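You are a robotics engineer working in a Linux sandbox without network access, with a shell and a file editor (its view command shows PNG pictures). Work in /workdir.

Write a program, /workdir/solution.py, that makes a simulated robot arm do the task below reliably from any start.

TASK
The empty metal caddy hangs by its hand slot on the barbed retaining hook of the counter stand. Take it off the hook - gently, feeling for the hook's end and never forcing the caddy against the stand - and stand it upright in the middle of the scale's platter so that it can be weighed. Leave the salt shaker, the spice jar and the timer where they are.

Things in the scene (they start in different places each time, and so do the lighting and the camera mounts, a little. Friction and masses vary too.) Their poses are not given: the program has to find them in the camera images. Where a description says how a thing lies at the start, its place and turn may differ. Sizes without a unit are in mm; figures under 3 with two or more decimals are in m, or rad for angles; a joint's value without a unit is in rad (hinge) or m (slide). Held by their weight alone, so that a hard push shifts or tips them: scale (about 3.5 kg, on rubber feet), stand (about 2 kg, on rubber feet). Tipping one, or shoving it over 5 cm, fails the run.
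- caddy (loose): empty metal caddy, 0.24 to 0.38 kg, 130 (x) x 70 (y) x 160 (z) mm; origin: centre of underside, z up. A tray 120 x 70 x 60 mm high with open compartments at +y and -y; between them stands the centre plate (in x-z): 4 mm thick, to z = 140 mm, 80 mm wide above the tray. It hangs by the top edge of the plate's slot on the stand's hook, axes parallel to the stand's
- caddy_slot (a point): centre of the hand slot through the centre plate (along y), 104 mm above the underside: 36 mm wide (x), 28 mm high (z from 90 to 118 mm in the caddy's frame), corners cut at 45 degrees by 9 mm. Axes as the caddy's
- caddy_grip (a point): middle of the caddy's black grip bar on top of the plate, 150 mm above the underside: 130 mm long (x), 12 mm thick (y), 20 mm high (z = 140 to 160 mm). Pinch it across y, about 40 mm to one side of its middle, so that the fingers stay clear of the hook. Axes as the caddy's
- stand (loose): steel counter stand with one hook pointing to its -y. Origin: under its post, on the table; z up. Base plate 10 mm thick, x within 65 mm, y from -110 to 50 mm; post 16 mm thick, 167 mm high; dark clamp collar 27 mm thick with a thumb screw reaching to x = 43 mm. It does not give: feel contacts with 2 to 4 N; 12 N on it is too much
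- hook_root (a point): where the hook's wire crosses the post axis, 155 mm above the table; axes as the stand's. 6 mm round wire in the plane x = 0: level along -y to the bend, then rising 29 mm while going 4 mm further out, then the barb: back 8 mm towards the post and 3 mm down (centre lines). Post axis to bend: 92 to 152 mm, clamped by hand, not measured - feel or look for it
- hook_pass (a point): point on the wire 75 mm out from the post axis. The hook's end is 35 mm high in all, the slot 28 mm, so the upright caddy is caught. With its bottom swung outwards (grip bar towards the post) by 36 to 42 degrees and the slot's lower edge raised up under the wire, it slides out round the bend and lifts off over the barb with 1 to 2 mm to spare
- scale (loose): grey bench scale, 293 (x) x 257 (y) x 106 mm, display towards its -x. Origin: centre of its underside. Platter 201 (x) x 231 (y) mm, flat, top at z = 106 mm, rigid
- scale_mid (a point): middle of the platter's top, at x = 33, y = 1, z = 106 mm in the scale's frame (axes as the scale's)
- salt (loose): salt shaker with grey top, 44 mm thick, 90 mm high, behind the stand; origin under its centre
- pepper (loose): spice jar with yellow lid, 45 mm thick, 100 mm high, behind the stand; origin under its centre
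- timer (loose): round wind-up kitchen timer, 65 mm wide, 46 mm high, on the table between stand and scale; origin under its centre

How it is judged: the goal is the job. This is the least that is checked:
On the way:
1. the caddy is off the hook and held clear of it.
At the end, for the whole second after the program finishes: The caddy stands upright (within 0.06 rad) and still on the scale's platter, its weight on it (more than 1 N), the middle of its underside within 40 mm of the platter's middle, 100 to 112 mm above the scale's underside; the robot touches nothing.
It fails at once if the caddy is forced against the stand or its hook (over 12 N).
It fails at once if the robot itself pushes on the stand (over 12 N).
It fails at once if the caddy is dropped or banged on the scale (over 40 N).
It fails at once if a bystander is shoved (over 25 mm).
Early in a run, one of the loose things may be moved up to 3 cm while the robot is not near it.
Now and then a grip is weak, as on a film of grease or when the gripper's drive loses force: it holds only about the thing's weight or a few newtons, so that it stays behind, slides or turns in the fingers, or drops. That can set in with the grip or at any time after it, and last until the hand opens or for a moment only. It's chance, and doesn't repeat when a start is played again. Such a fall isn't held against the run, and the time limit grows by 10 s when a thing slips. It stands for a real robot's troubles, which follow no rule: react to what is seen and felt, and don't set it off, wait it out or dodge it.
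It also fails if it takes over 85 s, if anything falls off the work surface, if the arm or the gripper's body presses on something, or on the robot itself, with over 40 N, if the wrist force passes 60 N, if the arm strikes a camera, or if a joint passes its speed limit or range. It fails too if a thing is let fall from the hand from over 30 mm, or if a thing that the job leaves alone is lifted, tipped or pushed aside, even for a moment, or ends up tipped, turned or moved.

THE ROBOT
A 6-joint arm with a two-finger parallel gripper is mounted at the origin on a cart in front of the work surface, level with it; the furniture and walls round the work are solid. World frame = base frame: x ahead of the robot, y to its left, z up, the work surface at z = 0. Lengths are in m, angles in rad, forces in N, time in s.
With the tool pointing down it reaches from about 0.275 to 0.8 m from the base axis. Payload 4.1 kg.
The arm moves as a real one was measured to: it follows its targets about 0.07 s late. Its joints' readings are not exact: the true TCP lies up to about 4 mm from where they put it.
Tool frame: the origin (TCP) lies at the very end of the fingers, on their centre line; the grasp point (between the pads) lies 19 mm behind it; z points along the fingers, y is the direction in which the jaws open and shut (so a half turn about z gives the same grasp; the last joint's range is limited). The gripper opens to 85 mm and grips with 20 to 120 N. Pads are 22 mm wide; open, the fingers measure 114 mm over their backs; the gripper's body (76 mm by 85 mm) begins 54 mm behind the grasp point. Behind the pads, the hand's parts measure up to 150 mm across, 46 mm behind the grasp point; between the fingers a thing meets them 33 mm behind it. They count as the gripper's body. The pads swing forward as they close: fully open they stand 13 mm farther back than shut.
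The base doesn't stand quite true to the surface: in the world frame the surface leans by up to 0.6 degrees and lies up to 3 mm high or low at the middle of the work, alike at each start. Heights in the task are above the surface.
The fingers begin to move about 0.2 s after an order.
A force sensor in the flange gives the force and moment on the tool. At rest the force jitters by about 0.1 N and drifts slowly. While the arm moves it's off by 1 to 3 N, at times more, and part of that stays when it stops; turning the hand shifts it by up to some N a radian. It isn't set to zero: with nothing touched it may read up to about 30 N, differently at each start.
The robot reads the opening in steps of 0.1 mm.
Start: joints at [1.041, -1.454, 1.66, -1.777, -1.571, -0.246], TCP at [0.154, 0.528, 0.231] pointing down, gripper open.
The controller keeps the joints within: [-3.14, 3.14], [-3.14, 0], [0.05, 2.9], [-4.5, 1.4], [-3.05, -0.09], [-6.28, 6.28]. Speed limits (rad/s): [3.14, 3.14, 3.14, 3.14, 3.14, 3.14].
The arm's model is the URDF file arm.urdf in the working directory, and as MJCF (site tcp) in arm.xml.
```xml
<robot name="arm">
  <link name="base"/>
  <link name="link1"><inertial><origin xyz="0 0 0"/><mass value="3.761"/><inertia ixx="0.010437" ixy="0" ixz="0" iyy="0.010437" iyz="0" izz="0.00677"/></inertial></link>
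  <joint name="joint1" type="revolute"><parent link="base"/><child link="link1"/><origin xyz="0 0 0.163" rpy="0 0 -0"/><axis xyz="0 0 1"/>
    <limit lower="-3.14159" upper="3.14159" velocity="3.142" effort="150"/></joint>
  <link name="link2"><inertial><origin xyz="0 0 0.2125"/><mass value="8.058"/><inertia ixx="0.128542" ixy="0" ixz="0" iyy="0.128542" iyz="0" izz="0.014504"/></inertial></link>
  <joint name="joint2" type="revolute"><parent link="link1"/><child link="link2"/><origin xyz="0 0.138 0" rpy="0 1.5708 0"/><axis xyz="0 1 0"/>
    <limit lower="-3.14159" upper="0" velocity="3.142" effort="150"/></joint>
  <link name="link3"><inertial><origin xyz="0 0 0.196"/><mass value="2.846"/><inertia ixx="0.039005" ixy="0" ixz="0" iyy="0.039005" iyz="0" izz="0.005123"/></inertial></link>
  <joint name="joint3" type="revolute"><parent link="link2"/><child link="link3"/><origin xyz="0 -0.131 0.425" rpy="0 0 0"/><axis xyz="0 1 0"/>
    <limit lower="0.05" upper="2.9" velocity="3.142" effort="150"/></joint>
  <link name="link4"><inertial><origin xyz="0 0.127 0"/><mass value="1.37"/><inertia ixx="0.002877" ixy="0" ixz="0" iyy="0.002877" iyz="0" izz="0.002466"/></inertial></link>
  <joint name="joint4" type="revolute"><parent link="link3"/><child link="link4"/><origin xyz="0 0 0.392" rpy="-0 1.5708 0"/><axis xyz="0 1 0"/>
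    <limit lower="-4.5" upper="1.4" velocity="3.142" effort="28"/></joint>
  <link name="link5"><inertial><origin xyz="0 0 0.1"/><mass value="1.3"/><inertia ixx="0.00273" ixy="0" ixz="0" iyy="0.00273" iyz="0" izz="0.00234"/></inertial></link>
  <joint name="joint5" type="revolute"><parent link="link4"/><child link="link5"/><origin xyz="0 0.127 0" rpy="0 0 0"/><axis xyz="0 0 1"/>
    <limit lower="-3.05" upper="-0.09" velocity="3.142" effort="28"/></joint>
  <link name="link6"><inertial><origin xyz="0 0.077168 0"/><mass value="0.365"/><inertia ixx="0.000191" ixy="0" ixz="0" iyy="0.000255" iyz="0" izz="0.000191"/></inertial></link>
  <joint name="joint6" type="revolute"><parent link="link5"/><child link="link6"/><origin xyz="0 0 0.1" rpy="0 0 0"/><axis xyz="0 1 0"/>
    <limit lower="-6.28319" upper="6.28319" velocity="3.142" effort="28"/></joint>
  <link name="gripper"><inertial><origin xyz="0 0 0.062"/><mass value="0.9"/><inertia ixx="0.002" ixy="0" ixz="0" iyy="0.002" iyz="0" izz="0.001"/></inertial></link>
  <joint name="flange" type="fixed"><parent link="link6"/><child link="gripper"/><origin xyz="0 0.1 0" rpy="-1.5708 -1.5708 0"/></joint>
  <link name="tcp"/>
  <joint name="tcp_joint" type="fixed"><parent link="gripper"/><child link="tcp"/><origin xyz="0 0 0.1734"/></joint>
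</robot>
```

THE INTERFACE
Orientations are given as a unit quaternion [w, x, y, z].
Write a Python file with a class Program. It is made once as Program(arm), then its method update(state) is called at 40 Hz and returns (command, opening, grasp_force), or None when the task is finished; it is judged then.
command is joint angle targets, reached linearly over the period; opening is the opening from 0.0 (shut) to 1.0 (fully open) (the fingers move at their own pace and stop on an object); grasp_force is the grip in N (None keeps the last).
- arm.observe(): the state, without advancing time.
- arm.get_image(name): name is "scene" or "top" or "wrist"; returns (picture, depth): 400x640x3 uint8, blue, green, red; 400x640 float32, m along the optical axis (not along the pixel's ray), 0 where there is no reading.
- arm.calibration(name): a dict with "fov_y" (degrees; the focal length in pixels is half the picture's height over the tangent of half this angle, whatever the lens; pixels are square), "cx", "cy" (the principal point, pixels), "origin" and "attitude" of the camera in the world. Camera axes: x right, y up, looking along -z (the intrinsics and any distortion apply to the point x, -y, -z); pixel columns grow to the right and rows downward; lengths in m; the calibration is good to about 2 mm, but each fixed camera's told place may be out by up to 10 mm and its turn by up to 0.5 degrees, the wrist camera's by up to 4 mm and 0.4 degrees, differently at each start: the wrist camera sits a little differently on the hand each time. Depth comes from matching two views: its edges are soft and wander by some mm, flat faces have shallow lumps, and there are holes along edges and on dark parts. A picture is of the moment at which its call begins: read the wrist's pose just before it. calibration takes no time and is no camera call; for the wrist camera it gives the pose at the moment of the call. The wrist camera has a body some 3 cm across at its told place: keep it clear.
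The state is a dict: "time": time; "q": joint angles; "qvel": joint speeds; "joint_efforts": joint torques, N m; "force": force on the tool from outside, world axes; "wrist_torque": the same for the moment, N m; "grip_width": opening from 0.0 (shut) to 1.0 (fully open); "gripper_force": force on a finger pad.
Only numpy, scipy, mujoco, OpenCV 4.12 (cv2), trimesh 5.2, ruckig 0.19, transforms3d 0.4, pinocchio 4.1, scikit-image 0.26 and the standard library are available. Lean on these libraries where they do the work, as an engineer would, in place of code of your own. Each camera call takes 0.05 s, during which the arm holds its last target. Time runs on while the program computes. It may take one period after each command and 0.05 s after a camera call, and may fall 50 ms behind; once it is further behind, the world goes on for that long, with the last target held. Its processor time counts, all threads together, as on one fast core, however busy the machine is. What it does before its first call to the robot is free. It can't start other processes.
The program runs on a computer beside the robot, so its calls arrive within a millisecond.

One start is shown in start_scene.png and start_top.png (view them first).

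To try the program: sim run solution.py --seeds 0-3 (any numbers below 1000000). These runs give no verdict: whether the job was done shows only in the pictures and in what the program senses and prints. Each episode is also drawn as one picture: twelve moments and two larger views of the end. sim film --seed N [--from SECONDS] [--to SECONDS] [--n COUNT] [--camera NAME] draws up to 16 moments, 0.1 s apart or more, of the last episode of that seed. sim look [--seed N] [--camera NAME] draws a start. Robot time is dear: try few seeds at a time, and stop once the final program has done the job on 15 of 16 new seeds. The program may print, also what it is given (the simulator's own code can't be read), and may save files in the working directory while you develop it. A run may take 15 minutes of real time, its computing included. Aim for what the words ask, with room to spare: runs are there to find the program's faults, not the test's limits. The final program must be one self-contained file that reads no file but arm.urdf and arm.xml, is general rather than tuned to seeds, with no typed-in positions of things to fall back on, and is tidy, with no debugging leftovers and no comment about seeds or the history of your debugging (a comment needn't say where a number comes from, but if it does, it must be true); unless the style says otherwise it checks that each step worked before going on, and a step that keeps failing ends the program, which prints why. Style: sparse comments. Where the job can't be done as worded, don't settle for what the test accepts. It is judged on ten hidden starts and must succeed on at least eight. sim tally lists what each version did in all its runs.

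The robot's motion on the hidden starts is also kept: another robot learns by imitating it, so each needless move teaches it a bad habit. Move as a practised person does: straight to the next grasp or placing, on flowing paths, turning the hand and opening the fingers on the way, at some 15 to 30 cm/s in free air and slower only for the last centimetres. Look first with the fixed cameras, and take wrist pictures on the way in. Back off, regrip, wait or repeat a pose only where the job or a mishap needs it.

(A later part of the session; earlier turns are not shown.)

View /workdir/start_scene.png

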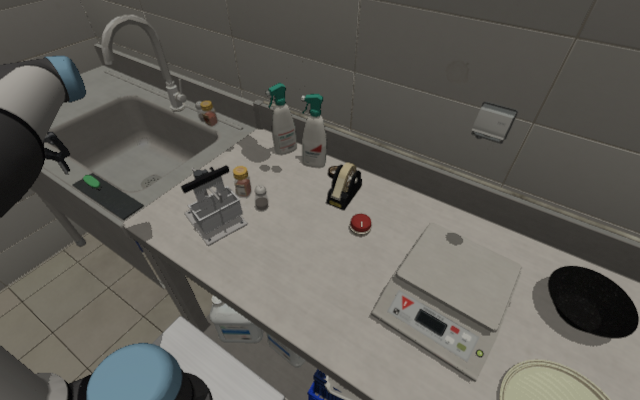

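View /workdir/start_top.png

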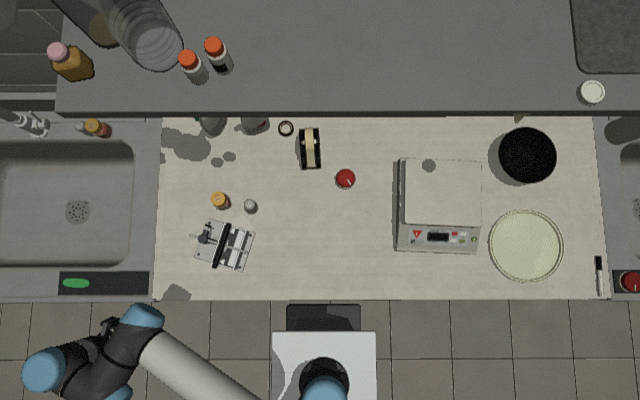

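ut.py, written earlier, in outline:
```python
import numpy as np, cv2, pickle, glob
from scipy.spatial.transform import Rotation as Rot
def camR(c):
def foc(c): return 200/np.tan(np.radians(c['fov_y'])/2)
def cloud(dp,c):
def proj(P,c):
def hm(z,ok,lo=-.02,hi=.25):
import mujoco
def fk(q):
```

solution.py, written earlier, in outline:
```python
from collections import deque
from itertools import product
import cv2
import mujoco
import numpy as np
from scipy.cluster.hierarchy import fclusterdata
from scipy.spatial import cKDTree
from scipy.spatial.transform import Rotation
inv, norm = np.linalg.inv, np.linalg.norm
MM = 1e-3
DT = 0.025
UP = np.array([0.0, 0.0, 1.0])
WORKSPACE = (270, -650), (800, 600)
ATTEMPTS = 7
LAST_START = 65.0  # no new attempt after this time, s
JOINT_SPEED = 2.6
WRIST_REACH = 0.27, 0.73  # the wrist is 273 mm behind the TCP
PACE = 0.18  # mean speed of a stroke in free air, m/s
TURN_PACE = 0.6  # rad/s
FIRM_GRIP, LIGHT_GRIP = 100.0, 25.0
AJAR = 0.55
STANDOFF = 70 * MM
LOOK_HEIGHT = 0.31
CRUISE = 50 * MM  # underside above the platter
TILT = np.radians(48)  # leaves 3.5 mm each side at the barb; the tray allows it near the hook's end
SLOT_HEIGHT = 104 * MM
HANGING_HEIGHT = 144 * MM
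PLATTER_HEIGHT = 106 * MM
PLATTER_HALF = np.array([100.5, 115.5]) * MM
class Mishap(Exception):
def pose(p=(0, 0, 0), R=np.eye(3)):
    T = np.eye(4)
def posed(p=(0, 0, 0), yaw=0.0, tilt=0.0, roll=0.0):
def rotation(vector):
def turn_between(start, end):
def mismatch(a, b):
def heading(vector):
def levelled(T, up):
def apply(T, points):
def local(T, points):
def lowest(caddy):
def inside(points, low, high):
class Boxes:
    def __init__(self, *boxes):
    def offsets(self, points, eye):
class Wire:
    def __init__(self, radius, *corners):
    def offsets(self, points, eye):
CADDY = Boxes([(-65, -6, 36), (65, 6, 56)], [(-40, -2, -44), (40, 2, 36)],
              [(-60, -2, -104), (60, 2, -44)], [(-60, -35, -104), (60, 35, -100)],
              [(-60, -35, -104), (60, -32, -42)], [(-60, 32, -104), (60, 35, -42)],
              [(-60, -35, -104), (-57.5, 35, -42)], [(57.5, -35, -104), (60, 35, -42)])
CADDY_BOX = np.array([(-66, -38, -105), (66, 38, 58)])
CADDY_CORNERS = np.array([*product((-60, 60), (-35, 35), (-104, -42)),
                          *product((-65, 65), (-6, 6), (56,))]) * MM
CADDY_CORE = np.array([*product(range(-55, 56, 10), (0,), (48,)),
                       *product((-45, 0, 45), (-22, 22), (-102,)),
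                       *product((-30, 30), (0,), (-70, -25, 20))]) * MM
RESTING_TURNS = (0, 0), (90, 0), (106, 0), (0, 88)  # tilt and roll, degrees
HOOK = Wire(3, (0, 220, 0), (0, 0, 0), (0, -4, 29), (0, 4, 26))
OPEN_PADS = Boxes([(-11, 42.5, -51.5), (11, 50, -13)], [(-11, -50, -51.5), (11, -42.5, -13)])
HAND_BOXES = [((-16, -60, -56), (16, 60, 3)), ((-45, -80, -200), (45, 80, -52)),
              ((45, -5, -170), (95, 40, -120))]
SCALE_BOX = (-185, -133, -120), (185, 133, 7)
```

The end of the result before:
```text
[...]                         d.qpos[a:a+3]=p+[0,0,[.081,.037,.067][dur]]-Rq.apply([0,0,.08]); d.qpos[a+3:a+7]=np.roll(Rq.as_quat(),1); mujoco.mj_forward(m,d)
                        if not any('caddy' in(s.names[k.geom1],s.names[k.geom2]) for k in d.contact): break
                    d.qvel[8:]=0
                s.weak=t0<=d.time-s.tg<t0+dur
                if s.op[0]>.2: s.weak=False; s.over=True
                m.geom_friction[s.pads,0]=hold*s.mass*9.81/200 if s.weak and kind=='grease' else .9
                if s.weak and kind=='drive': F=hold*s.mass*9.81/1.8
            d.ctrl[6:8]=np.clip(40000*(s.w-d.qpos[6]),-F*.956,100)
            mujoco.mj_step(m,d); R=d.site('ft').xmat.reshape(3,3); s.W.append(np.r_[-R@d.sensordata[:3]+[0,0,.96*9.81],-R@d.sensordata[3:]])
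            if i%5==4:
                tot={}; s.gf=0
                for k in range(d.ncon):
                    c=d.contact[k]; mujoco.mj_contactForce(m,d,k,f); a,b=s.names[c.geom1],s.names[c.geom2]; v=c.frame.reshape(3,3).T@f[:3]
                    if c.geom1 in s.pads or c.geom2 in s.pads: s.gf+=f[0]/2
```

```bash
cd /workdir && cat > k1.py <<'E'
from ut import *
import solution as S
K=dict(zip((11,49,27,73,31,44,76,71,22,56),(3832,3833,3834,3835,3864,3872,3875,3878,3896,3904)))
D={s:pickle.load(open(f'data/k{k}.pkl','rb')) for s,k in K.items()}
if __name__=='__main__':
  ims=[]
  for s,d in D.items():
    for key in ('pts','prev'):
        p=S.local(d['hook'],d[key])*1000; p=p[np.argsort(p[:,2])]
        im=np.zeros((300,330,3),np.uint8); m=(np.abs(p[:,0])<148)&(p[:,1]<158)&(p[:,1]>-168); p=p[m]
        col=hm((p[:,2:3]+155)/1000,np.ones((len(p),1),bool),0,.2)[:,0]
        for dx in (0,1):
            for dy in (0,1): im[(150-p[:,0]).astype(int)+dx,(160-p[:,1]).astype(int)+dy]=col
        cv2.rectangle(im,(160,90),(160+104,210),(255,255,255)); cv2.line(im,(244,90),(244,210),(255,255,255))
        c=S.local(d['hook'],S.apply(d['platter'],np.array([[-1,-1,0],[1,-1,0],[1,1,0],[-1,1,0]])*np.r_[S.PLATTER_HALF,0]))*1000
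        cv2.polylines(im,[np.c_[160-c[:,1],150-c[:,0]].astype(np.int32)],True,(255,0,255))
        cv2.putText(im,'%d %s'%(s,key),(3,20),0,.6,(255,255,255),2); ims.append(im)
  cv2.imwrite('pics/k.png',np.vstack([np.hstack(ims[i:i+4]) for i in range(0,20,4)]))
E
python3 k1.py
```

View /workdir/pics/k.png

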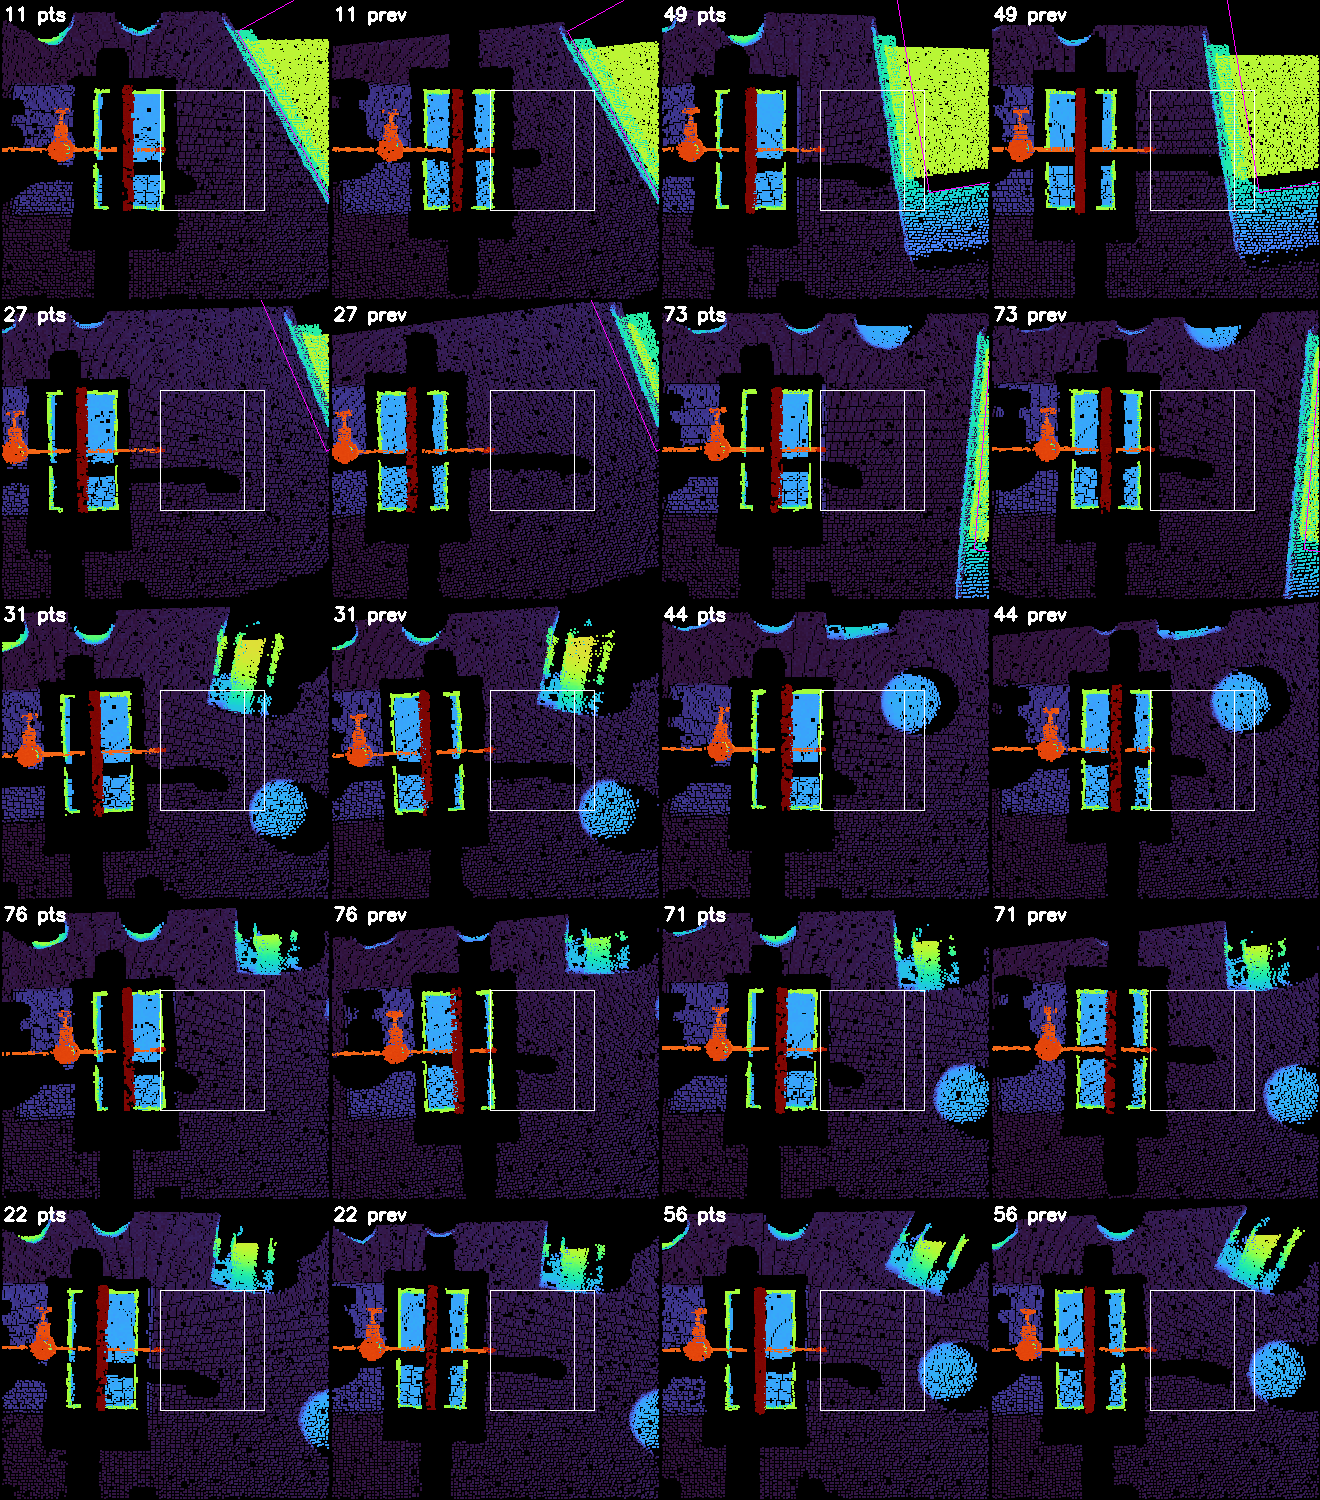

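```bash
cd /workdir && cat > k2.py <<'E'
from ut import *
import solution as S
np.set_printoptions(precision=1,suppress=True,linewidth=200)
log,pics=pickle.load(open('data/s11.pkl','rb'))
P=None; table=None
sh=log[-1]['shift']
for n,im,dp,c,st in pics:
    if n!='wrist': continue
    h=S.pose(*fk(st['q'])); v=S.View(im,dp,c,h[:3,:3]@sh,h)
    g=log[200]['platter']; r=S.refine_platter(v,g)
    if r is None: continue
    p=S.local(g,v.crop(g,(-200,-200,-100),(200,200,10),10**6))*1000; p=p[np.abs(p[:,0]-0)<70]
    side=np.sign(S.local(g,log[200]['hook'][:3,3])[1])
    print('%.2f'%st['time'],(np.linalg.inv(g)@r)[:3,3]*1000,[ (z,round(float(np.percentile(p[np.abs(p[:,2]-z)<5,1]*side,99)),1)) for z in (-90,-70,-50,-40,-30,-20,-10,0) if (np.abs(p[:,2]-z)<5).sum()>20])
g=log[200]['platter']; print('hook in platter',S.local(g,log[200]['hook'][:3,3])*1000)
for l in log:
    if 5.3<l['time']<5.8 or 16.6<l['time']<17 or (27.9<l['time']<28.5):
        h=S.pose(*fk(l['q'])); C=h@np.linalg.inv(l['grasp']); X=np.linalg.inv(l['hook'])@C
        print('%.3f'%l['time'],'tilt %.1f'%np.degrees(np.arctan2(X[1,2],X[2,2])),X[:3,3]*1000,'corner',S.local(g,S.apply(C,np.array([.06,-.035,-.104])))*1000,(l['force']-log[130]['force'])@g[:3,:3])
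E
python3 k2.py
```

```text
2.60 [0. 0. 6.] [(-90, 94.6), (-70, 96.6), (-50, 96.4), (-40, 96.6), (-30, 95.1), (0, 86.9)]
3.05 [0.  0.  5.7] [(-90, 94.7), (-70, 97.1), (-50, 96.7), (-40, 96.8), (-30, 95.2), (0, 86.6)]
3.98 [0.  0.  6.2] [(-90, 121.3), (-70, 123.6), (-50, 123.5), (-40, 123.0), (-30, 121.7), (0, 113.6)]
4.47 [0.  0.  6.1] [(-90, 121.2), (-70, 123.4), (-50, 199.5), (-40, 123.3), (-30, 121.9), (0, 113.4)]
5.60 [ 4.1 -0.   5.2] [(-90, 199.8), (-30, 196.8), (-20, 198.0), (-10, 197.5), (0, 183.7)]
6.00 [ 3.4 -0.   5.2] [(-90, 199.9), (-50, 193.2), (-40, 198.9), (-30, 198.1), (-20, 197.2), (-10, 198.7), (0, 183.2)]
6.50 [ 5.8 -0.   5.3] [(-90, 199.8), (-50, 193.4), (-40, 198.8), (-30, 197.9), (-20, 197.4), (-10, 198.0), (0, 184.1)]
6.88 [ 7.2 -0.   5.3] [(-90, 199.7), (-50, 199.1), (-40, 199.7), (-30, 198.7), (-20, 198.1), (-10, 198.2), (0, 183.9)]
7.40 [ 7.6 -0.   5.2] [(-90, 199.9), (-50, 199.0), (-40, 199.7), (-30, 198.7), (-20, 197.9), (-10, 199.5), (0, 178.3)]
8.35 [ 9.2 -0.   5.2] [(-90, 200.0), (-50, 199.6), (-40, 198.9), (-30, 198.6), (-20, 198.2), (-10, 188.8), (0, 183.6)]
10.41 [ 1.6 -0.   6. ] [(-90, 121.1), (-70, 123.2), (-50, 123.4), (-40, 123.4), (-30, 122.1), (0, 113.7)]
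13.14 [10.8 -0.   5.2] [(-50, 122.7), (-40, 122.7), (-30, 121.4), (0, 111.6)]
14.29 [ 5.5 -0.   5.5] [(-70, 123.1), (-50, 142.0), (-40, 123.1), (-30, 121.6), (0, 113.4)]
15.22 [0.  0.  6.2] [(-70, 123.8), (-50, 123.8), (-40, 123.7), (-30, 121.8), (0, 114.0)]
15.72 [0.  0.  5.9] [(-70, 123.2), (-50, 199.7), (-40, 133.9), (-30, 121.7), (0, 113.2)]
16.82 [0.  0.  5.1] [(-90, 200.0), (-40, 124.6), (-30, 162.1), (-20, 197.7), (-10, 198.7), (0, 115.5)]
17.24 [0.  0.  5.4] [(-90, 199.8), (-50, 196.5), (-40, 198.9), (-30, 198.2), (-20, 196.8), (-10, 198.5), (0, 183.7)]
17.74 [ 1.  -0.   5.4] [(-90, 199.8), (-50, 196.4), (-40, 199.5), (-30, 196.6), (-20, 198.1), (-10, 198.8), (0, 186.5)]
18.14 [ 1.6 -0.   5.4] [(-90, 199.9), (-50, 192.4), (-40, 199.7), (-30, 198.0), (-20, 198.0), (-10, 196.5), (0, 186.0)]
18.49 [ 0.  -1.1  5.1] [(-90, 199.9), (-30, 98.8), (-20, 197.3), (-10, 198.5), (0, 195.1)]
19.44 [ 0.  -0.8  5. ] [(-90, 199.7), (-30, 102.8), (-20, 198.2), (-10, 198.3), (0, 194.8)]
21.42 [0. 0. 6.] [(-90, 111.2), (-70, 113.5), (-50, 199.7), (-40, 197.8), (-30, 112.0), (0, 103.8)]
24.07 [11.8 -9.7  5.4] [(-70, 112.6), (-50, 165.2), (-40, 113.2), (-30, 111.2), (0, 101.8)]
25.22 [0.  0.  5.6] [(-90, 112.1), (-70, 113.5), (-50, 197.3), (-40, 113.8), (-30, 111.9), (0, 104.2)]
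26.14 [0.  0.  6.1] [(-90, 112.0), (-70, 114.0), (-50, 113.8), (-40, 113.6), (-30, 112.5), (0, 190.0)]
26.64 [0.  0.  6.1] [(-90, 111.0), (-70, 114.2), (-50, 199.8), (-40, 196.8), (-30, 112.5), (0, 103.8)]
28.04 [ 0.  -1.6  5.1] [(-90, 199.6), (-30, 108.7), (-20, 198.7), (-10, 197.6), (0, 194.7)]
28.14 [ 0.  -0.2  5.1] [(-90, 199.8), (-30, 103.8), (-20, 198.0), (-10, 198.3), (0, 194.8)]
28.64 [ 0.  -1.6  5. ] [(-90, 199.9), (-30, 99.7), (-20, 193.6), (-10, 197.6), (0, 194.2)]
29.07 [ 0.  -0.1  5. ] [(-90, 199.9), (-30, 97.2), (-20, 193.8), (-10, 197.9), (0, 195.0)]
30.02 [ 0.  -0.5  4.9] [(-90, 199.7), (-30, 101.2), (-20, 199.3), (-10, 197.3), (0, 194.4)]
hook in platter [ 43.5 214.5  52. ]
5.325 tilt 26.7 [-0.1 13.8  1.8] corner [ 63.1 129.  -23.5] [-1.8  1.9 -4.8]
5.350 tilt 27.9 [-0.1 13.   1.7] corner [ 61.9 126.9 -22. ] [-0.9  2.2 -3.9]
5.375 tilt 29.0 [-0.1 12.2  1.6] corner [ 60.7 125.  -20.4] [-0.9  2.8 -3.8]
5.400 tilt 30.2 [-0.1 11.4  1.5] corner [ 59.6 123.  -18.9] [ 0.1  2.1 -3.6]
5.425 tilt 31.3 [-0.1 10.6  1.4] corner [ 58.5 121.1 -17.4] [-0.4  1.7 -3.7]
5.450 tilt 32.4 [-0.2  9.9  1.3] corner [ 57.5 119.3 -15.8] [-0.4  1.7 -4.3]
5.475 tilt 33.5 [-0.2  9.1  1.2] corner [ 56.4 117.5 -14.3] [-0.3  1.9 -4.6]
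5.500 tilt 34.5 [-0.2  8.4  1.2] corner [ 55.4 115.8 -12.7] [ 0.3  2.3 -4.6]
5.525 tilt 35.6 [-0.2  7.7  1.1] corner [ 54.5 114.2 -11.2] [ 0.6  2.3 -4.6]
5.550 tilt 36.6 [-0.2  7.   1. ] corner [ 53.6 112.6  -9.7] [ 0.1  2.9 -4.2]
5.575 tilt 37.5 [-0.2  6.3  0.9] corner [ 52.7 111.2  -8.3] [ 0.   2.9 -5. ]
5.600 tilt 38.4 [-0.5  5.8  0.7] corner [ 51.6 110.   -7.1] [ 0.1  4.8 -6.2]
5.675 tilt 40.2 [-0.9  4.9 -0. ] corner [ 49.9 108.   -5. ] [ 0.7  7.5 -9.6]
5.700 tilt 40.6 [-0.9  4.7 -0. ] corner [ 49.6 107.4  -4.4] [ 0.3  7.3 -7.9]
5.725 tilt 41.1 [-0.9  4.3  0.1] corner [ 49.1 106.6  -3.4] [ 0.8  8.1 -8.1]
5.750 tilt 41.8 [-0.9  3.9  0.1] corner [ 48.5 105.8  -2.3] [ 1.2  9.6 -8.9]
5.775 tilt 42.3 [-1.   3.5 -0. ] corner [ 48.  105.   -1.5] [ 1.2 10.5 -9.9]
16.617 tilt 28.3 [-0.2  9.3  1.7] corner [ 58.8 123.5 -21.5] [-0.7  2.3 -4.4]
16.642 tilt 29.4 [-0.2  8.8  1.6] corner [ 57.7 121.7 -20. ] [-0.8  2.4 -4. ]
16.667 tilt 30.6 [-0.2  8.2  1.5] corner [ 56.7 119.9 -18.5] [-1.1  2.5 -4.4]
16.692 tilt 31.7 [-0.2  7.6  1.4] corner [ 55.7 118.2 -16.9] [-1.5  1.8 -3.6]
16.717 tilt 32.8 [-0.2  7.   1.3] corner [ 54.7 116.6 -15.4] [-1.9  2.7 -3.7]
16.742 tilt 33.9 [-0.2  6.5  1.2] corner [ 53.8 115.  -13.8] [-1.2  2.4 -4.5]
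16.767 tilt 34.9 [-0.2  5.9  1.2] corner [ 52.9 113.5 -12.3] [-0.2  2.4 -4.3]
16.792 tilt 35.9 [-0.2  5.4  1.1] corner [ 52.1 112.1 -10.8] [-1.5  1.6 -5.2]
16.817 tilt 36.9 [-0.2  4.9  1. ] corner [ 51.2 110.8  -9.4] [-0.3  3.9 -5.9]
16.892 tilt 38.8 [-0.5  4.4  0.3] corner [ 49.6 108.8  -7.2] [ 0.9  7.1 -7.8]
16.917 tilt 39.2 [-0.5  4.2  0.3] corner [ 49.2 108.2  -6.5] [ 0.4  6.9 -6.9]
16.942 tilt 39.8 [-0.5  3.9  0.4] corner [ 48.8 107.4  -5.4] [ 1.7  7.8 -8. ]
16.967 tilt 40.5 [-0.5  3.5  0.4] corner [ 48.2 106.5  -4.3] [ 1.6  9.2 -8.8]
16.992 tilt 41.2 [-0.6  3.2  0.3] corner [ 47.6 105.7  -3.2] [  1.9   9.6 -11.1]
27.917 tilt 42.8 [-0.2  1.8  0.5] corner [ 47.8 103.3   0.1] [-0.7  2.5 -4.6]
27.942 tilt 43.4 [-0.2  1.5  0.5] corner [ 47.3 102.5   1.2] [-0.4  2.8 -5.3]
27.967 tilt 44.0 [-0.2  1.1  0.4] corner [ 46.9 101.7   2.2] [-1.1  2.9 -5. ]
27.992 tilt 44.6 [-0.2  0.9  0.4] corner [ 46.5 101.    3.1] [-0.2  4.  -4.7]
28.017 tilt 45.1 [-0.2  0.6  0.3] corner [ 46.2 100.5   3.9] [-0.4  4.7 -5.3]
28.042 tilt 45.6 [-0.3  0.5  0.3] corner [ 46.1 100.    4.8] [-0.8  3.5 -4.4]
28.117 tilt 46.4 [-0.3  0.1  0.3] corner [45.6 99.   6.2] [ 0.1  3.9 -4. ]
28.142 tilt 46.6 [ 0.3 -0.4  0.8] corner [45.5 98.7  6.4] [-0.1  3.5 -3. ]
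28.217 tilt 47.0 [ 0.3 -0.7  0.9] corner [45.2 98.1  7.2] [-0.2  3.5 -4.2]
28.242 tilt 47.1 [ 0.4 -0.8  0.9] corner [45.1 97.9  7.5] [-0.5  3.5 -3.7]
28.267 tilt 47.3 [ 0.4 -1.   0.9] corner [44.9 97.7  7.8] [-0.5  3.6 -3.5]
28.292 tilt 47.4 [ 0.3 -1.3  0.9] corner [44.6 97.3  8. ] [-0.3  4.7 -3.6]
28.317 tilt 47.6 [ 0.3 -1.6  0.9] corner [44.2 97.   8.3] [-0.6  5.  -2.7]
28.342 tilt 47.7 [ 0.3 -1.9  0.8] corner [43.8 96.6  8.4] [ 0.2  6.1 -3. ]
28.367 tilt 47.8 [ 0.2 -2.3  0.8] corner [43.3 96.3  8.5] [ 0.3  7.2 -2.3]
28.392 tilt 47.9 [ 0.1 -2.6  0.7] corner [42.7 96.   8.5] [ 0.3  8.7 -1.9]
28.417 tilt 47.9 [ 0.1 -2.9  0.7] corner [42.1 95.7  8.6] [ 0.4 10.4 -0.7]
28.442 tilt 47.9 [ 0.1 -3.2  0.6] corner [41.6 95.5  8.6] [ 0.8 12.2 -0.1]
28.467 tilt 47.9 [ 0.  -3.5  0.6] corner [41.2 95.3  8.6] [ 0.5 13.4  1.1]
28.492 tilt 47.9 [ 0.  -3.6  0.6] corner [40.9 95.2  8.6] [ 1.1 13.9  1.4]
```

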